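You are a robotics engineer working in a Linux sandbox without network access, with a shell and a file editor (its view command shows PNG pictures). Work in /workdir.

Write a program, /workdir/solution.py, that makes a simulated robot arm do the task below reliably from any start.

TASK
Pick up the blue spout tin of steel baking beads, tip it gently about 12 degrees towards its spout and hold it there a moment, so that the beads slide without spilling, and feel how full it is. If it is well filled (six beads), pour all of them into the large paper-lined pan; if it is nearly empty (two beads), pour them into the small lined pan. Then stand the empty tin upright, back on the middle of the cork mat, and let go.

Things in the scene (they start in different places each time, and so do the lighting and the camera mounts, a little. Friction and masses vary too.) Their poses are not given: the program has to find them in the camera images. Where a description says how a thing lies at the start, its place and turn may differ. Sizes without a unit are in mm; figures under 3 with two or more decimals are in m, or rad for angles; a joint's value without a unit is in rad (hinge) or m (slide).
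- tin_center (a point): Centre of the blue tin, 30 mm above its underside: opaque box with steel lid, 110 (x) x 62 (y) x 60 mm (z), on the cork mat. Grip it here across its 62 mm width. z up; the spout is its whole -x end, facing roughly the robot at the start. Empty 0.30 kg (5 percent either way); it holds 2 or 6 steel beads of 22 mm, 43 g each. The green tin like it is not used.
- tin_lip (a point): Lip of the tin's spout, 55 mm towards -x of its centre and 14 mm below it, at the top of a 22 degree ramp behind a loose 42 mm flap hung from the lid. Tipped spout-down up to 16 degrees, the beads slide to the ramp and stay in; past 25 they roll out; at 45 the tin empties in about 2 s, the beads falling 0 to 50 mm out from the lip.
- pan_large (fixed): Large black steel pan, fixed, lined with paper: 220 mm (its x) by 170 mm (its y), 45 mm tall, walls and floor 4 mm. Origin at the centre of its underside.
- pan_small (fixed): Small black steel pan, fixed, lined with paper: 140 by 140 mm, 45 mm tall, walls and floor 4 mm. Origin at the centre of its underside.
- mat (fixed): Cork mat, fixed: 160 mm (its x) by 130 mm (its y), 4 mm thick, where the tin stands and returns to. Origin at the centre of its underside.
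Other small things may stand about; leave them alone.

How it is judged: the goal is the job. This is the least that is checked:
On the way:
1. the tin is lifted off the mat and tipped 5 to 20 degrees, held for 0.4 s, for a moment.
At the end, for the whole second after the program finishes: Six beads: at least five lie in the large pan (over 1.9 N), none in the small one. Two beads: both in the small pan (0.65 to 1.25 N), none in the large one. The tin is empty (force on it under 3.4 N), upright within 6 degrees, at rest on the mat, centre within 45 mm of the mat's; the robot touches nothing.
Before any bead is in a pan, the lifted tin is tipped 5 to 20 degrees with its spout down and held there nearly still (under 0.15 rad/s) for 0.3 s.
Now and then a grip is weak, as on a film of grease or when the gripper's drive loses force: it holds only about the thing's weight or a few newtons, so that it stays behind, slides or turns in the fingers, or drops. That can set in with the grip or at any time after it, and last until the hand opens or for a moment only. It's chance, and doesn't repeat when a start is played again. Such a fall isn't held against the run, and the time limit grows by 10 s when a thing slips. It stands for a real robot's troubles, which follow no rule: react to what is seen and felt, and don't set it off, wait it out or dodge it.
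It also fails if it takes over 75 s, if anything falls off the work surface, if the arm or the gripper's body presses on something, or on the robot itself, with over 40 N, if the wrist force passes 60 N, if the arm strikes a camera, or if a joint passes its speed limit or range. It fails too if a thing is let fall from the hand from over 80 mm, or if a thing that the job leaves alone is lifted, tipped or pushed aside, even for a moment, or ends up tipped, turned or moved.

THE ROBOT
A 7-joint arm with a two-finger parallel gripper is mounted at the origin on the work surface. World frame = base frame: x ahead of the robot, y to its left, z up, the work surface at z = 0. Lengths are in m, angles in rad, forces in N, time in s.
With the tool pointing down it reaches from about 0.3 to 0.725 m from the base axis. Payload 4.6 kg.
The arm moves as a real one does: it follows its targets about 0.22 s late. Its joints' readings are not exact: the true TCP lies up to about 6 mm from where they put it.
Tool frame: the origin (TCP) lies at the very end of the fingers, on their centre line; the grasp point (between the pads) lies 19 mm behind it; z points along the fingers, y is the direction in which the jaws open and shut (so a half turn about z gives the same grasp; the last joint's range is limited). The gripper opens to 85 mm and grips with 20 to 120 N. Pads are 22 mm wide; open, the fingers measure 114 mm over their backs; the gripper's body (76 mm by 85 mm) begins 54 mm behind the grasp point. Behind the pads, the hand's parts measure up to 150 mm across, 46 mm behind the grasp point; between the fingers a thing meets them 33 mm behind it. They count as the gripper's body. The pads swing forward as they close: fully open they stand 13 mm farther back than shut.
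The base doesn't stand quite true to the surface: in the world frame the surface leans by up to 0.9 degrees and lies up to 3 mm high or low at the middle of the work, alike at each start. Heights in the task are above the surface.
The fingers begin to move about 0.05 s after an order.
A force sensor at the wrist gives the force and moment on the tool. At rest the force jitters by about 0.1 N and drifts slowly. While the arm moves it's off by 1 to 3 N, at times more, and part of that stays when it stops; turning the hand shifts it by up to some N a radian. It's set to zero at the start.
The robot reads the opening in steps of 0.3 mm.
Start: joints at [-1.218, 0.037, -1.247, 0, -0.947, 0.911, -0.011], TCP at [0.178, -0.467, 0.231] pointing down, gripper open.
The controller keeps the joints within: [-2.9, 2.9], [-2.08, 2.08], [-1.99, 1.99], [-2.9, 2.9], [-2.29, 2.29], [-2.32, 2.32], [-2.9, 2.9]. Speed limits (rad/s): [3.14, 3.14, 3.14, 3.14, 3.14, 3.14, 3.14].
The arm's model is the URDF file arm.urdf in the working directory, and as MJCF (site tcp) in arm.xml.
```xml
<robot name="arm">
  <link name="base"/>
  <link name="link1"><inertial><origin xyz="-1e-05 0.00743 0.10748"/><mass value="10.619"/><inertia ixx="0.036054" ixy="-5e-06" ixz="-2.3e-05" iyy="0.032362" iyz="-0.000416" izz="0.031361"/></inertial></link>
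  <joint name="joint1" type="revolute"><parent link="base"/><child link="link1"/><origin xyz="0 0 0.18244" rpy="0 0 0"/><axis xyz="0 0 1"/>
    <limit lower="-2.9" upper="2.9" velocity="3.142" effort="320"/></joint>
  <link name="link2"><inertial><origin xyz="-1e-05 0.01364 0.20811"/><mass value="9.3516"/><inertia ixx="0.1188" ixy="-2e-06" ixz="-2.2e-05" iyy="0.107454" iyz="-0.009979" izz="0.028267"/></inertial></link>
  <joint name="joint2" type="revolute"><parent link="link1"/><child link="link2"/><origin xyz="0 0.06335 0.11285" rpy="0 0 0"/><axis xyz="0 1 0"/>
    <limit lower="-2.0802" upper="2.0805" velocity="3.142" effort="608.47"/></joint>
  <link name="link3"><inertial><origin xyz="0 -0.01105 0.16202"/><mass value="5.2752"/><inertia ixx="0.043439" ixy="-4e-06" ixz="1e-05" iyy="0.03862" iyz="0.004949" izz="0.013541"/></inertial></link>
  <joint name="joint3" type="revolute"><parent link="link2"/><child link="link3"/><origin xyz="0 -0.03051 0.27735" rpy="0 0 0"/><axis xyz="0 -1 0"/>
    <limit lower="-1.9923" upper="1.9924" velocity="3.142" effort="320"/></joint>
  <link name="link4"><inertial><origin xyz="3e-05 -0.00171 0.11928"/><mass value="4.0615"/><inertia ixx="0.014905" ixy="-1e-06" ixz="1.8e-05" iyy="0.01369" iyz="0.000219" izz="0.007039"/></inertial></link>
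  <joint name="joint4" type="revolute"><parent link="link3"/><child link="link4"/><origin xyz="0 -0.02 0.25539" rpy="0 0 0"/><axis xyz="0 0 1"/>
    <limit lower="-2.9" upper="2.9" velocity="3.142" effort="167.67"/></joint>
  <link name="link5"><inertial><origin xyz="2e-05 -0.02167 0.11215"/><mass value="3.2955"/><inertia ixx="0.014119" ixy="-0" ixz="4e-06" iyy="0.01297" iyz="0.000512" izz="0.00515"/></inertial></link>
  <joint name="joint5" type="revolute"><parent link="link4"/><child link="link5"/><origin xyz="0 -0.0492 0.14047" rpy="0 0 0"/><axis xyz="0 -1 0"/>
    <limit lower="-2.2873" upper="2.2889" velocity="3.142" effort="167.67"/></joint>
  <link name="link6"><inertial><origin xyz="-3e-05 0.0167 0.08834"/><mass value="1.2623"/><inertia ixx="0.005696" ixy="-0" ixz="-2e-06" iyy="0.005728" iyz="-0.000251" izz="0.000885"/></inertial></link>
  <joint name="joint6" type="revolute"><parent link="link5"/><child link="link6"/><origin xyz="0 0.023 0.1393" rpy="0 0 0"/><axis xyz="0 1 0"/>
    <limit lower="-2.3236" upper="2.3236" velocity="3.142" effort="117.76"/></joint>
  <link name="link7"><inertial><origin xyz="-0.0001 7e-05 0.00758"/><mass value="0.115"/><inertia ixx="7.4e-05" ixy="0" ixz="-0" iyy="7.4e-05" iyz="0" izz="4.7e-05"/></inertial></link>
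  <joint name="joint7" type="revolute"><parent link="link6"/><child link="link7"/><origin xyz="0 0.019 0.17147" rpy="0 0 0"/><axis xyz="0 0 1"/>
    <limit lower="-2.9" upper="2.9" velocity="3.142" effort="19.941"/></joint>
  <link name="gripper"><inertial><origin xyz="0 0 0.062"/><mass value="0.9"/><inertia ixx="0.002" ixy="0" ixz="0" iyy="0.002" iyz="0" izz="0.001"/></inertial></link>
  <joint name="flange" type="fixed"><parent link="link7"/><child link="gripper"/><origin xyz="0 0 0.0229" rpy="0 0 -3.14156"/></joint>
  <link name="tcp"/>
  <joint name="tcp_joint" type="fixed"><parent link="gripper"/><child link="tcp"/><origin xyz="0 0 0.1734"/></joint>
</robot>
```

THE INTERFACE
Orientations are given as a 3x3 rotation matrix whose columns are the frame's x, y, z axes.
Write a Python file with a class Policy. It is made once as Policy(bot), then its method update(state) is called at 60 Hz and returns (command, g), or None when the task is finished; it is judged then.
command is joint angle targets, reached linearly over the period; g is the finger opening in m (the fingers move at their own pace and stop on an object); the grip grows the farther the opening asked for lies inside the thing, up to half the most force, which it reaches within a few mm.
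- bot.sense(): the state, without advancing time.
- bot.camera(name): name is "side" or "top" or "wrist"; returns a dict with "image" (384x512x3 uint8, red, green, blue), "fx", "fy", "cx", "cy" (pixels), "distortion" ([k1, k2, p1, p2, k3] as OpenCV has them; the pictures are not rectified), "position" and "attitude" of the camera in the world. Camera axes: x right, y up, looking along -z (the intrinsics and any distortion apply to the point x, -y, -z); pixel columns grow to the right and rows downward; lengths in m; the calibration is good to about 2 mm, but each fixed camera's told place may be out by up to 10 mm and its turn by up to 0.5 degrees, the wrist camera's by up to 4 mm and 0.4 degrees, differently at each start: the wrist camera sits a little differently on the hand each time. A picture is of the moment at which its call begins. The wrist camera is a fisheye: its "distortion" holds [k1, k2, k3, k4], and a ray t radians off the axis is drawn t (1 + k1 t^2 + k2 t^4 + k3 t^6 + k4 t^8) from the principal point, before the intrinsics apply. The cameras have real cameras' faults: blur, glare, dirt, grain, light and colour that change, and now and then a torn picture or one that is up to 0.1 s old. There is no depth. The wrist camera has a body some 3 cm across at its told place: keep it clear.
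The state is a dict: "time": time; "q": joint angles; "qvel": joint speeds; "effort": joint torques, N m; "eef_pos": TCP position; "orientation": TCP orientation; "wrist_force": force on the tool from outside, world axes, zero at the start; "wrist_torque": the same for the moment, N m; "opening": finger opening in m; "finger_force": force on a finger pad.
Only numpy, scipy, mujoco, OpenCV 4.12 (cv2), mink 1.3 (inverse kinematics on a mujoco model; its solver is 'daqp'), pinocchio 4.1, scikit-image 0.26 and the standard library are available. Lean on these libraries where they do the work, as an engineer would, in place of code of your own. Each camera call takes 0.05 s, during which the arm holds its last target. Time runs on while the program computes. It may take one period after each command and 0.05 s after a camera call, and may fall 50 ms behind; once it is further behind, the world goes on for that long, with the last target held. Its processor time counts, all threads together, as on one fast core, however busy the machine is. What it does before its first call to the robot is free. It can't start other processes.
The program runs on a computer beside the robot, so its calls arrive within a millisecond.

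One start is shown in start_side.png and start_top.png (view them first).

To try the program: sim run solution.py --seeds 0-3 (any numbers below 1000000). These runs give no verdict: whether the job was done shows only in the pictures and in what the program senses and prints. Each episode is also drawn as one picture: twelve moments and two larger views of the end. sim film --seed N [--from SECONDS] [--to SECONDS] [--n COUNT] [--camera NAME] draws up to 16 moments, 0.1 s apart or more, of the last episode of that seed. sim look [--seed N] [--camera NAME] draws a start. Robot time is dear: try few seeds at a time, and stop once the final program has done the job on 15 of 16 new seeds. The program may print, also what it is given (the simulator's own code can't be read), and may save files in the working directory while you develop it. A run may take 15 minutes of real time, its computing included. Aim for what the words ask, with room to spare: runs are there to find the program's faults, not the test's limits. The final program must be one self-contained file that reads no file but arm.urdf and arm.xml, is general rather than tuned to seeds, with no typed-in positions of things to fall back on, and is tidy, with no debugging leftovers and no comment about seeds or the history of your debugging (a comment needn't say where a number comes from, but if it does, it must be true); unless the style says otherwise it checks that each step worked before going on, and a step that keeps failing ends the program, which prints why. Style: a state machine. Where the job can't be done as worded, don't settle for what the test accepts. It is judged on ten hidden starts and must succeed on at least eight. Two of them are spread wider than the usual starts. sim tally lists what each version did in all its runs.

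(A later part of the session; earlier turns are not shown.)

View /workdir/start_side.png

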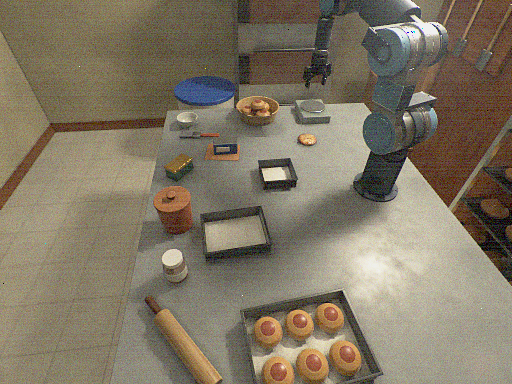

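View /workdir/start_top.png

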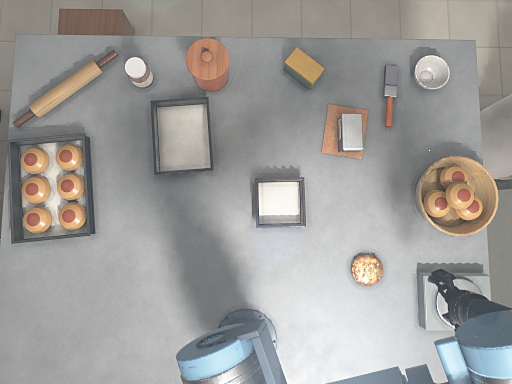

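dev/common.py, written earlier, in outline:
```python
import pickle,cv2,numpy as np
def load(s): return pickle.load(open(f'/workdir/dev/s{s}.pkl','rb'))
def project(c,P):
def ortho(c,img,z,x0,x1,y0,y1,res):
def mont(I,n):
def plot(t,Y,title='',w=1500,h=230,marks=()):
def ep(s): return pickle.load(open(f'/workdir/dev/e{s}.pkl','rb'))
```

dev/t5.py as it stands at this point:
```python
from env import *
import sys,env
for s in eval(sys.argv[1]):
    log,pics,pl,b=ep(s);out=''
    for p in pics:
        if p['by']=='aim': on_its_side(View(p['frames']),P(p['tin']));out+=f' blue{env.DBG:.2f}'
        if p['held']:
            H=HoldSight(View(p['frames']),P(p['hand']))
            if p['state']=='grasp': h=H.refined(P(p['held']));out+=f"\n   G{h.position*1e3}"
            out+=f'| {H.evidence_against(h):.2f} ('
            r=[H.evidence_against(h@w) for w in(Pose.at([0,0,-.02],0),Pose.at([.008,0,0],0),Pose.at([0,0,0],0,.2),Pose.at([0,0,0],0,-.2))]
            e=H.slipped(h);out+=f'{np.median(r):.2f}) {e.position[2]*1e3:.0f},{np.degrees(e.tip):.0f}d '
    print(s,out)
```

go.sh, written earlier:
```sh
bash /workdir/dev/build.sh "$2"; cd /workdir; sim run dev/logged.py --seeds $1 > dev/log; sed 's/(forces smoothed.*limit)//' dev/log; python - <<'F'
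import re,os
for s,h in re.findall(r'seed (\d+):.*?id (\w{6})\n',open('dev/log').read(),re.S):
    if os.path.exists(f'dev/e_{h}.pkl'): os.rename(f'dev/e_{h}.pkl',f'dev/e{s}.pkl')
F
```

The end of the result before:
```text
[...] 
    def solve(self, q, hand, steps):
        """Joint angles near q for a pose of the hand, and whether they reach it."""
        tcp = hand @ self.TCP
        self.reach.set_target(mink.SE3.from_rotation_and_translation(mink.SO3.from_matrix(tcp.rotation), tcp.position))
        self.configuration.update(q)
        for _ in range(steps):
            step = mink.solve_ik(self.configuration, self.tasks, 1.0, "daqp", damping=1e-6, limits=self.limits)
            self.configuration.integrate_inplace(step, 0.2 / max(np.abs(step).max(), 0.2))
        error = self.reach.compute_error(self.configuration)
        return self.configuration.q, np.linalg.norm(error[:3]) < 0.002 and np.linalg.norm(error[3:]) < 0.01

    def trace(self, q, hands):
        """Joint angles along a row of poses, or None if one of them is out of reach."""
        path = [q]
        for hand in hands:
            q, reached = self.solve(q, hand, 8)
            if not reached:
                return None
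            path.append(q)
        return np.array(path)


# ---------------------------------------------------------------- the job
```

```bash
cd /workdir; cat > dev/ends.py <<'E'
from common import *
import sys,glob,os
I=[]
for s in eval(sys.argv[1]):
    f=max(glob.glob(f'/workdir/pics/film_*_{s}.png'),key=os.path.getmtime);im=cv2.imread(f)[675:]
    im=np.hstack([im[:380,110:490],im[:380,620:1180]]).copy();cv2.putText(im,str(s),(5,370),0,.8,(0,255,255),2);I.append(im)
cv2.imwrite('/workdir/dev/m.png',mont(I,2))
E
python dev/ends.py "range(1000,1008)"; (sim film --seed 1001 --from 12 --to 21 --n 8 --camera wrist; sim film --seed 1002 --from 12 --to 21 --n 8 --camera wrist; sim film --seed 1006 --from 11.5 --to 15 --n 8 --camera wrist; sim film --seed 1007 --from 23 --to 38 --n 8 --camera wrist) | awk '{print $2}' > dev/l; python -c "
import cv2,numpy as np
cv2.imwrite('dev/m2.png',np.vstack([cv2.imread(f.strip()) for f in open('dev/l')]))"
```

View /workdir/dev/m.png

View /workdir/dev/m2.png

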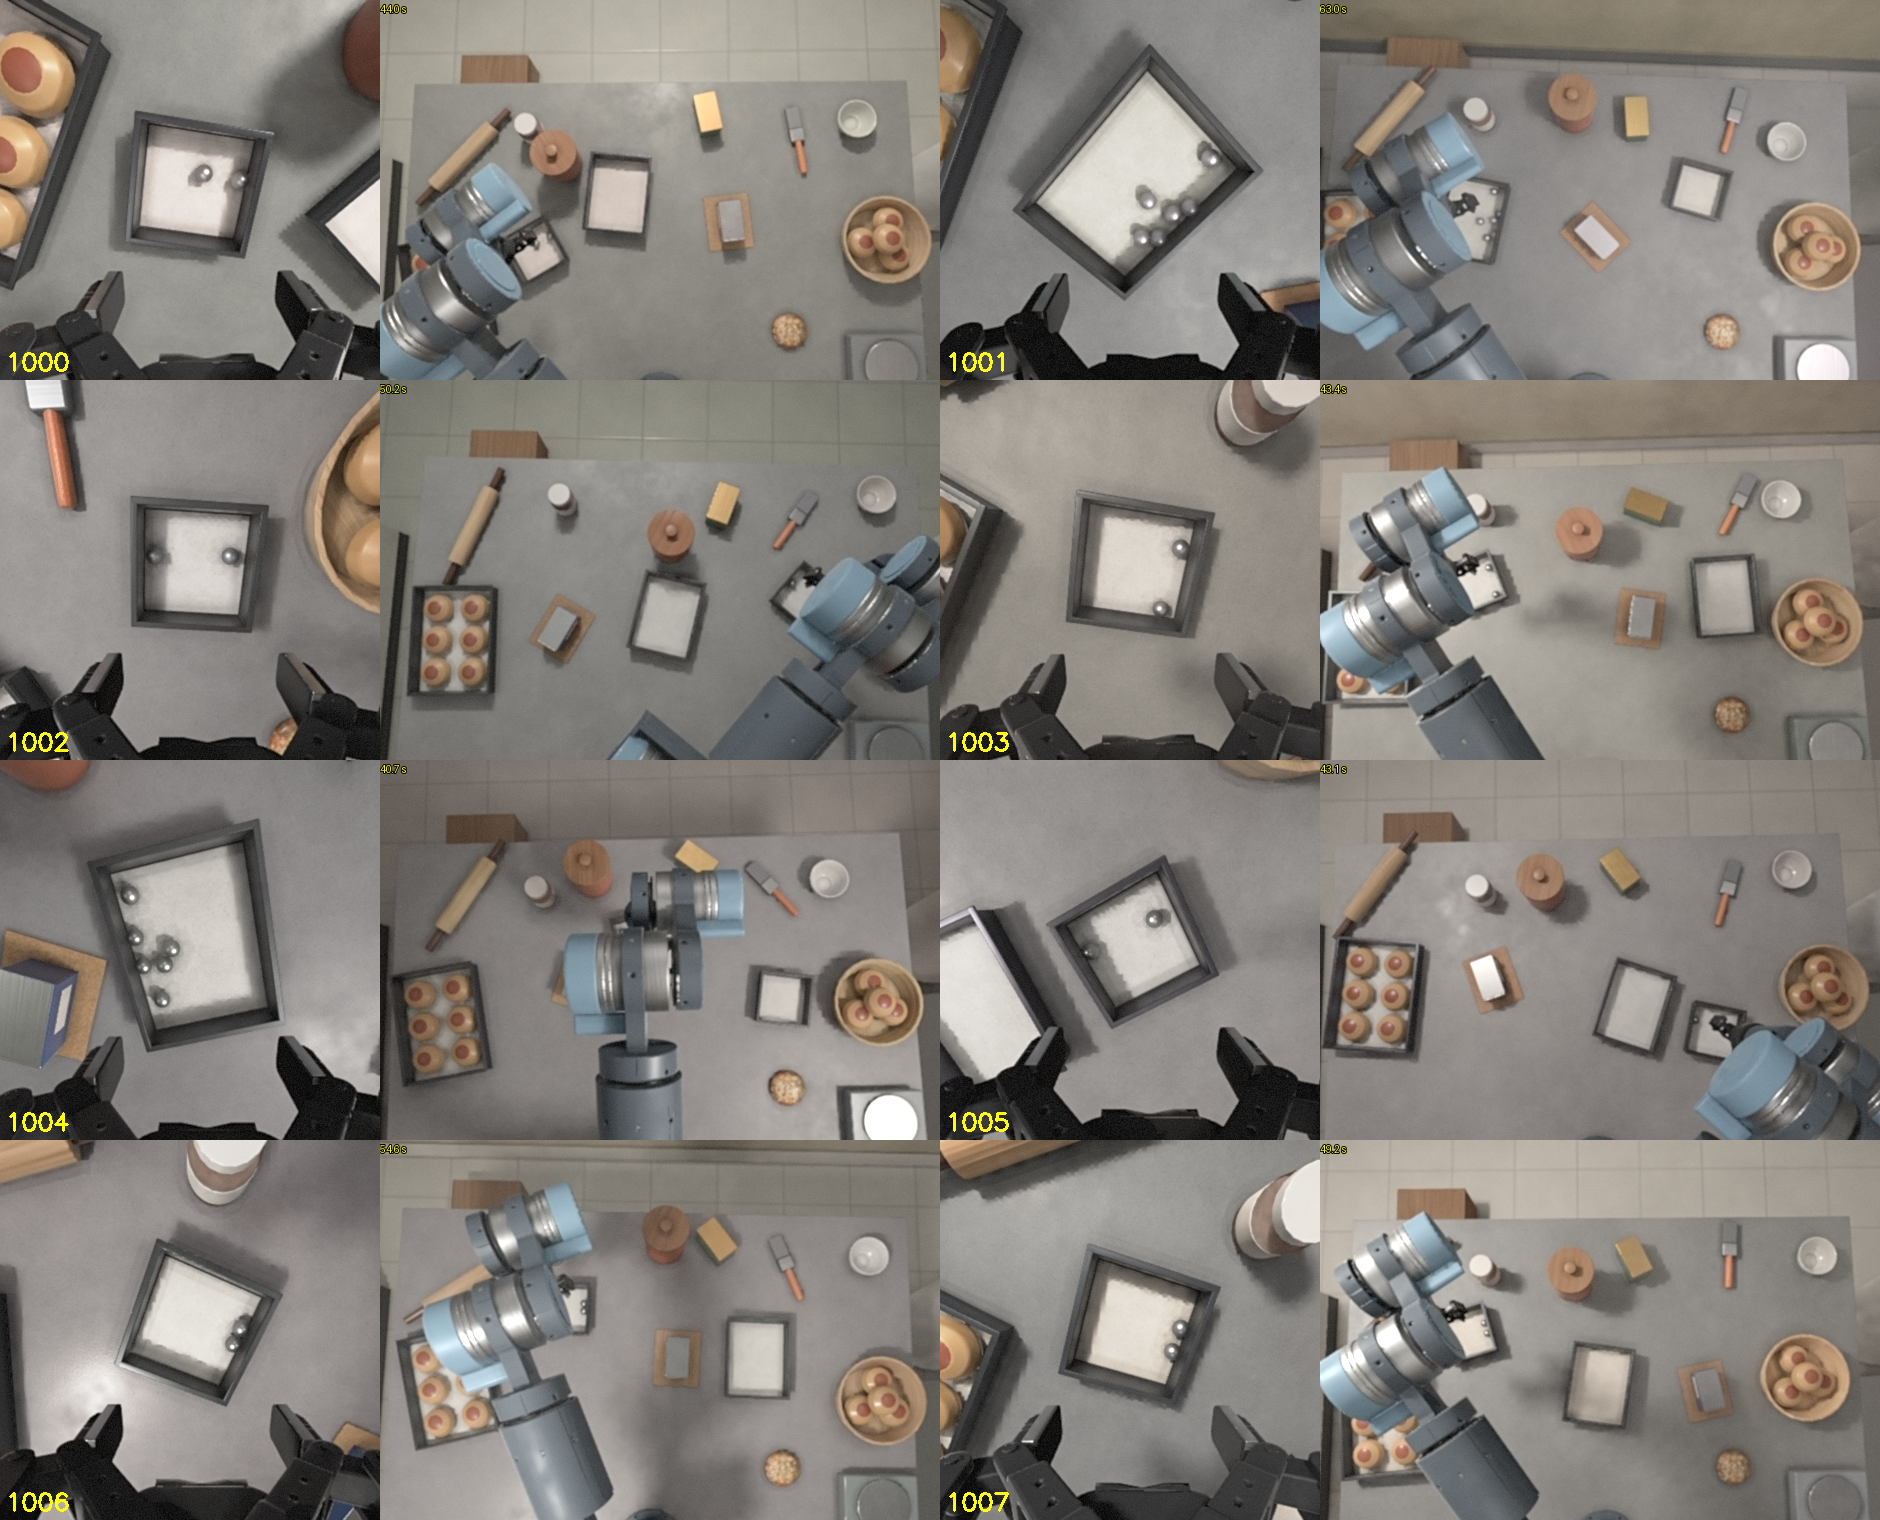

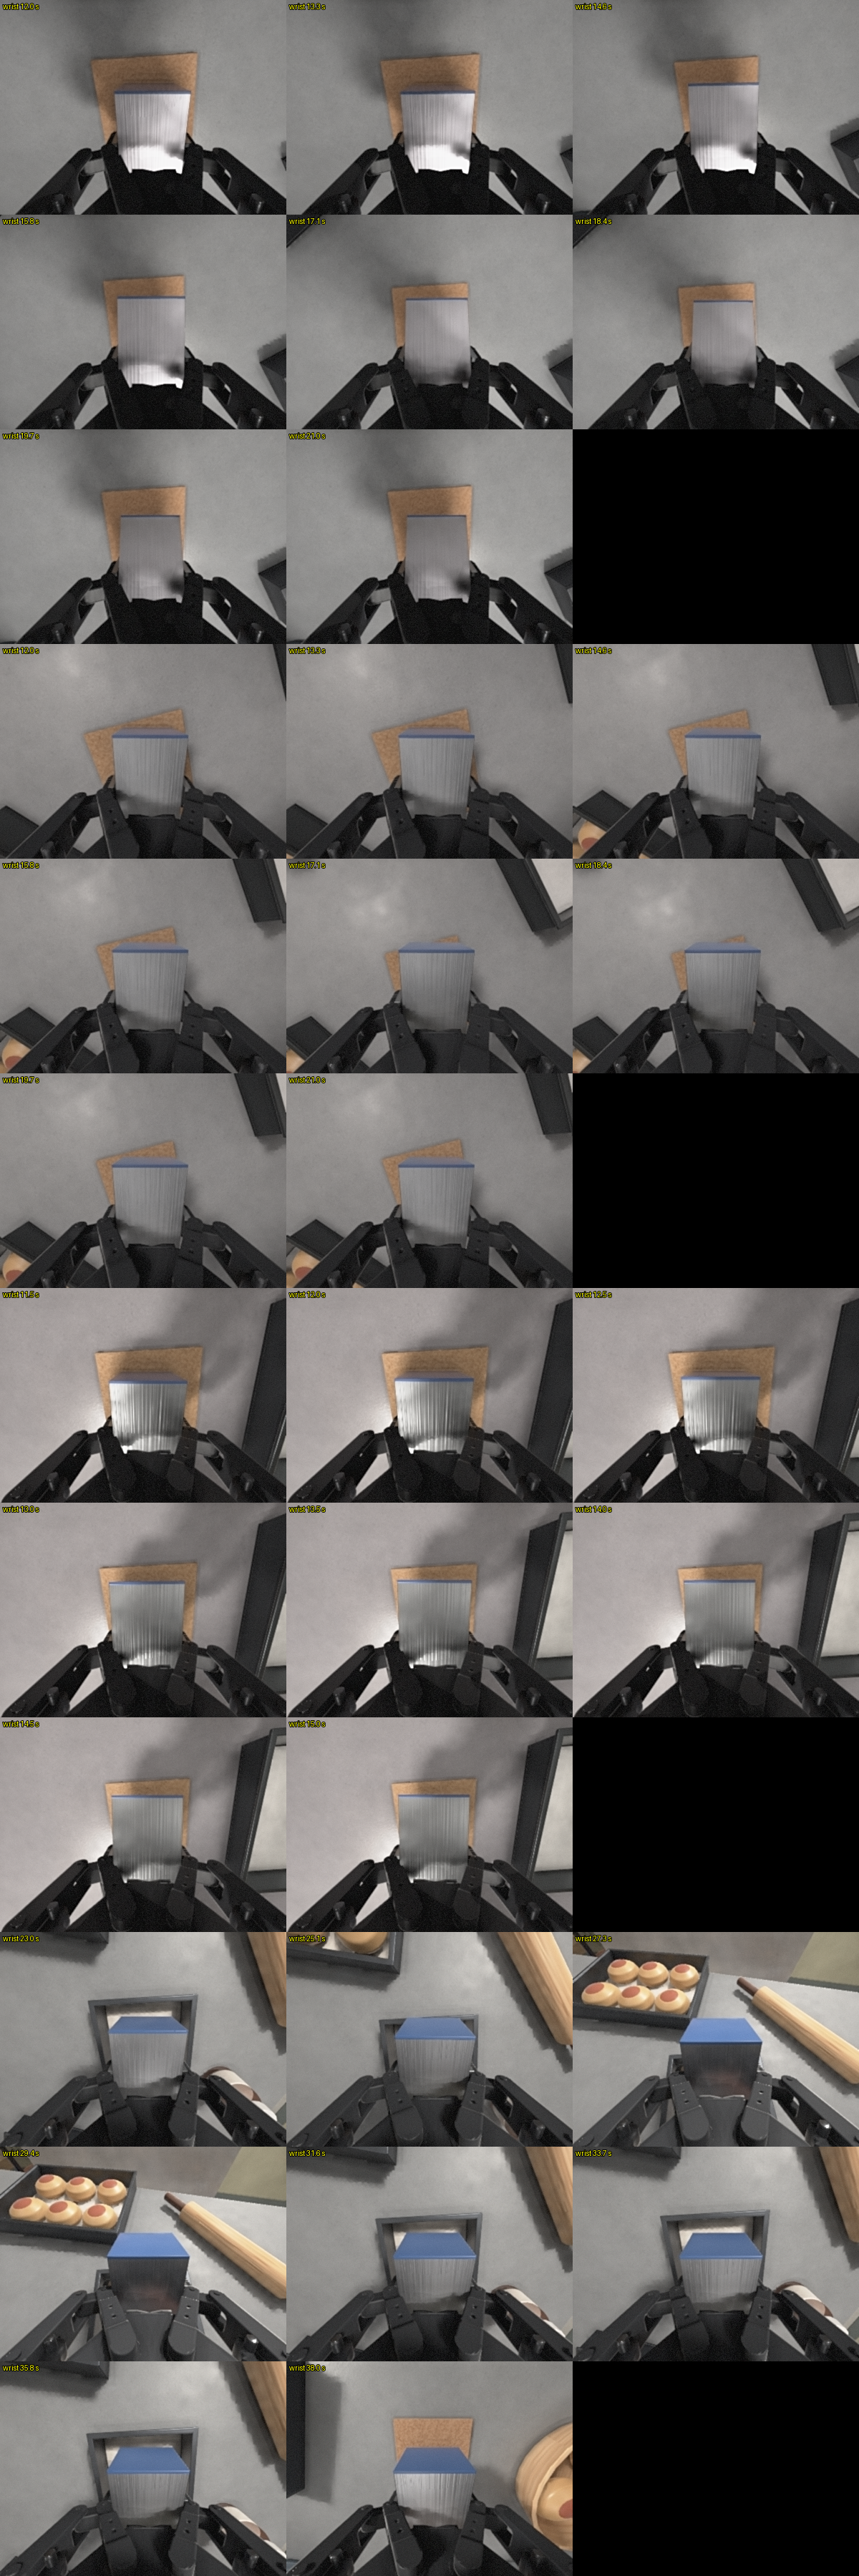

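```bash
cd /workdir/dev; bash go.sh 1001,1002,1004,1006,1007 | grep -v drawn; python t5.py "[1001,1002,1004,1006,1007]"; python - <<'E'
from common import *
cv2.imwrite('m.png',np.vstack(sum([traces(s,9) for s in (1001,1002,1004,1006,1007)],[])))
E
```

View /workdir/dev/m.png

```text
seed 1001: ran (42.93 s, 0.96 s of it while the program computed)
  peaks : {'wrist_N': 10.1, 'joint_speed': 0.47}
  printed:
    id 67b4a1
     18.3 s  the tipped tin weighs 5.58 N: 6 beads, for the large pan
     31.3 s  pouring took the weight from 5.56 to 3.13 N
     39.6 s  the tin stands 4 mm from the middle of the mat
     41.4 s  finished: 6 of 6 beads seen in the large pan
seed 1002: ran (44.75 s, 0.95 s of it while the program computed)
  peaks : {'wrist_N': 7.73, 'joint_speed': 0.51}
  printed:
    id 793bb1
     18.4 s  the tipped tin weighs 3.85 N: 2 beads, for the small pan
     32.3 s  pouring took the weight from 3.91 to 3.07 N
     40.9 s  the tin stands 1 mm from the middle of the mat
     43.2 s  finished: 1 of 2 beads seen in the small pan
seed 1004: ran (40.79 s, 0.99 s of it while the program computed)
  peaks : {'wrist_N': 11.36, 'joint_speed': 0.43}
  printed:
    id 0c87b8
     17.3 s  the tipped tin weighs 5.62 N: 6 beads, for the large pan
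     30.1 s  pouring took the weight from 5.70 to 3.30 N
     37.6 s  the tin stands 1 mm from the middle of the mat
     39.3 s  finished: 0 of 6 beads seen in the large pan
seed 1006: ran (42.56 s, 0.89 s of it while the program computed)
  peaks : {'wrist_N': 9.08, 'joint_speed': 0.42}
  printed:
    id 08f897
     17.7 s  the tipped tin weighs 3.81 N: 2 beads, for the small pan
     30.9 s  pouring took the weight from 3.81 to 3.11 N
     39.2 s  the tin stands 3 mm from the middle of the mat
     41.1 s  finished: 2 of 2 beads seen in the small pan
seed 1007: ran (48.36 s, 1.27 s of it while the program computed)
  peaks : {'wrist_N': 20.3, 'joint_speed': 0.49}
  printed:
    id 9476f4
     18.9 s  the tipped tin weighs 3.84 N: 2 beads, for the small pan
     23.8 s  carry: the tin has slipped in the fingers
     37.3 s  pouring took the weight from 3.95 to 2.95 N
     41.7 s  set_down: the hand has met something
     44.5 s  the tin stands 17 mm from the middle of the mat
     46.9 s  finished: 2 of 2 beads seen in the small pan
5 run
1001  blue0.00
   G[ 3.  0. -4.]| 0.00 (0.37) -4,0d | 0.00 (0.34) -6,0d | 0.00 (0.46) -6,0d | 0.00 (0.49) -4,0d | 0.02 (0.42) -10,4d | 0.00 (0.41) -4,0d | 0.01 (0.24) -4,0d 
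1002  blue-0.05
   G[ 1.  0. -6.]| 0.00 (0.34) -6,0d | 0.02 (0.26) -6,0d | 0.05 (0.27) -6,0d | 0.13 (0.41) 2,0d | 0.00 (0.23) -6,0d | 0.13 (0.41) 2,0d | 0.00 (0.27) -6,0d 
1004  blue-0.03
   G[  1.   0. -12.]| 0.00 (0.28) -12,0d | 0.00 (0.38) -12,0d | 0.00 (0.38) -12,0d | 0.13 (0.19) 2,8d | 0.00 (0.42) -8,0d | 0.11 (0.19) 2,8d | 0.00 (0.34) -12,0d 
1006  blue-0.06
   G[ 3.  0. -4.]| 0.01 (0.41) -4,0d | 0.05 (0.21) -6,0d | 0.00 (0.24) -4,0d | 0.01 (0.41) -4,0d | 0.02 (0.50) -4,0d | 0.01 (0.41) -4,0d | 0.02 (0.25) -4,0d 
1007  blue-0.07
   G[ 3.  0. -4.]| 0.00 (0.43) -8,4d | 0.01 (0.33) -6,0d | 0.09 (0.20) -4,4d | 0.34 (0.26) -2,0d | 0.50 (0.24) -12,0d | 0.49 (0.36) -18,0d | 0.54 (0.37) -12,0d | 0.44 (0.35) -16,0d | 0.55 (0.36) -12,0d | 0.55 (0.47) -18,0d
```

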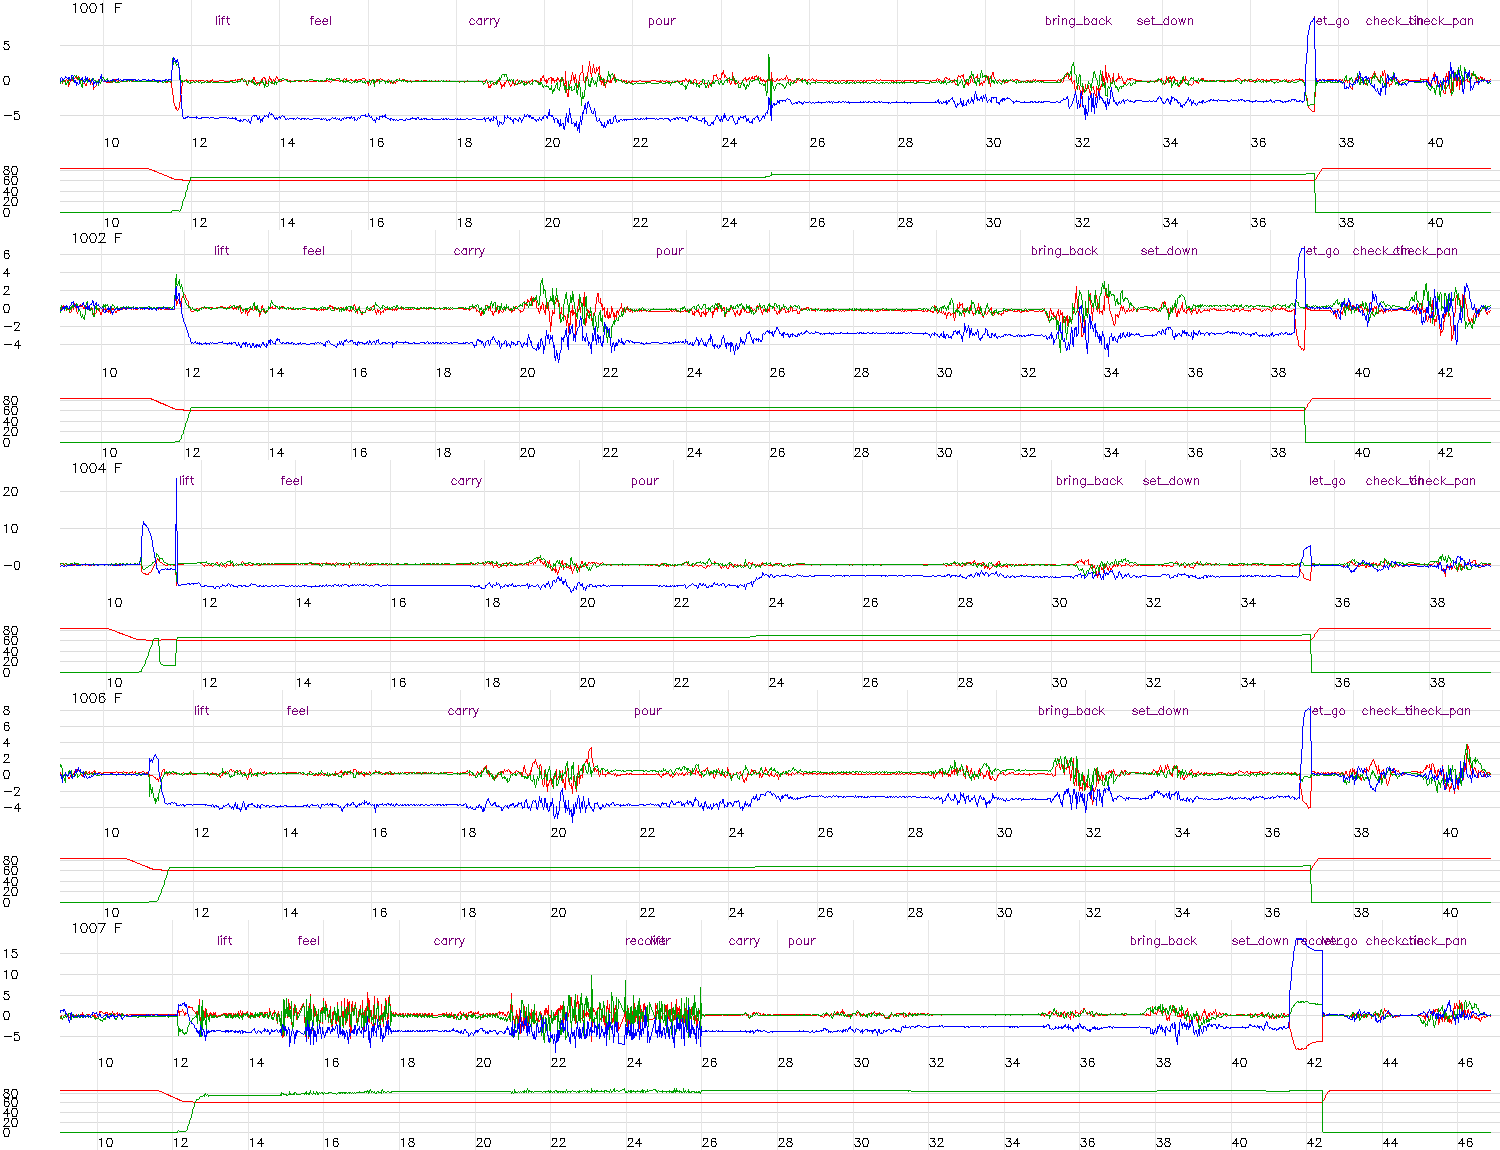

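```bash
cd /workdir/dev; cat > buzz.py <<'E'
from common import *
import glob,sys,collections
def buzz(log):
    T=np.array([l['wrist_torque'] for l in log]);d=np.r_[0,np.linalg.norm(np.diff(T,2,axis=0),axis=1),0]>0.35
    return d
if __name__=='__main__':
  for s in eval(sys.argv[1]):
    log=ep(s)[0];d=buzz(log);c=collections.Counter(l['tag'] for l,x in zip(log,d) if x)
    print(s,ep(s)[3],{k:round(v/60,1) for k,v in c.items() if v>5},round(np.median([l['finger_force'] for l in log if l['tag']=='feel'])))
E
python buzz.py "[0,1,2,3,8,9,10,11,12,13,14,15,16,17,18,19,20,21,1001,1002,1004,1006,1007]"
cat logged.py - > probe3.py <<'E'
_Q=Policy
class Policy(_Q):
    def state_name(s): return getattr(s,'label',None) or super().state_name()
    def feel(s):
        s.grip_trusted=False;L=s.load
        for g in (0.0608,0.045,0.0604,0.045,0.0608,0.0600):
            s.opening=g;s.label=f'{g}'
            yield from s.pause(.3)
            yield from s.move(Pose.at(L.position,L.heading,FEEL_TIP),2.0,1.0,bump=40)
            yield from s.move(Pose.at(L.position+[0,.03,.02],L.heading+.6,CARRY_TIP),1.5,.8,bump=40)
            yield from s.move(L,1.5,.5,bump=40);s.look()
E
cd ..; sim run dev/probe3.py --seeds 1007,1001,12 | tee dev/log | grep -v drawn; cd dev; python - <<'E'
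import re,os
from common import *
I=[]
for s,h in re.findall(r'seed (\d+):.*?id (\w{6})\n',open('log').read(),re.S):
    os.rename(f'e_{h}.pkl',f'ep{s}.pkl');I+=traces('p'+s,10,h=220)
cv2.imwrite('m.png',np.vstack(I))
E
```

View /workdir/dev/m.png

```text
0 6 {'bring_back': 1.6, 'set_down': 2.1} 66
1 6 {'grasp': 0.5, 'pour': 0.1} 66
2 2 {'recover': 0.2} 66
3 2 {} 69
8 2 {'pour': 0.2} 66
9 2 {'grasp': 0.1, 'carry': 0.1, 'pour': 0.3} 66
10 2 {'carry': 0.5, 'pour': 0.3} 66
11 6 {} 66
12 6 {'carry': 2.6, 'pour': 2.6} 66
13 2 {} 66
14 2 {'grasp': 0.1, 'recover': 0.1, 'pour': 0.3} 66
15 6 {'grasp': 0.2, 'carry': 0.5, 'recover': 0.2, 'let_go': 0.1} 66
16 2 {'pour': 0.1} 66
17 6 {} 66
18 2 {} 66
19 6 {'carry': 1.8, 'pour': 1.2, 'recover': 0.1, 'set_down': 0.2} 66
20 2 {} 66
21 6 {'grasp': 0.1, 'recover': 0.1} 67
1001 6 {'pour': 0.1} 66
1002 2 {} 66
1004 6 {'grasp': 0.1} 66
1006 2 {} 66
1007 2 {'grasp': 0.5, 'lift': 2.8, 'feel': 2.8, 'carry': 3.0, 'recover': 0.6} 81
seed 1007: ran (63.27 s, 0.87 s of it while the program computed)
  peaks (forces smoothed over 0.04 s; joint_speed as a share of its limit): {'wrist_N': 7.07, 'joint_speed': 0.49}
  printed:
    id 9476f4
seed 1001: ran (62.78 s, 0.9 s of it while the program computed)
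  peaks (forces smoothed over 0.04 s; joint_speed as a share of its limit): {'wrist_N': 5.65, 'joint_speed': 0.47}
  printed:
    id 67b4a1
seed 12: ran (62.58 s, 0.7 s of it while the program computed)
  peaks (forces smoothed over 0.04 s; joint_speed as a share of its limit): {'wrist_N': 17.49, 'joint_speed': 0.48}
  printed:
    id 15e655
3 run
```

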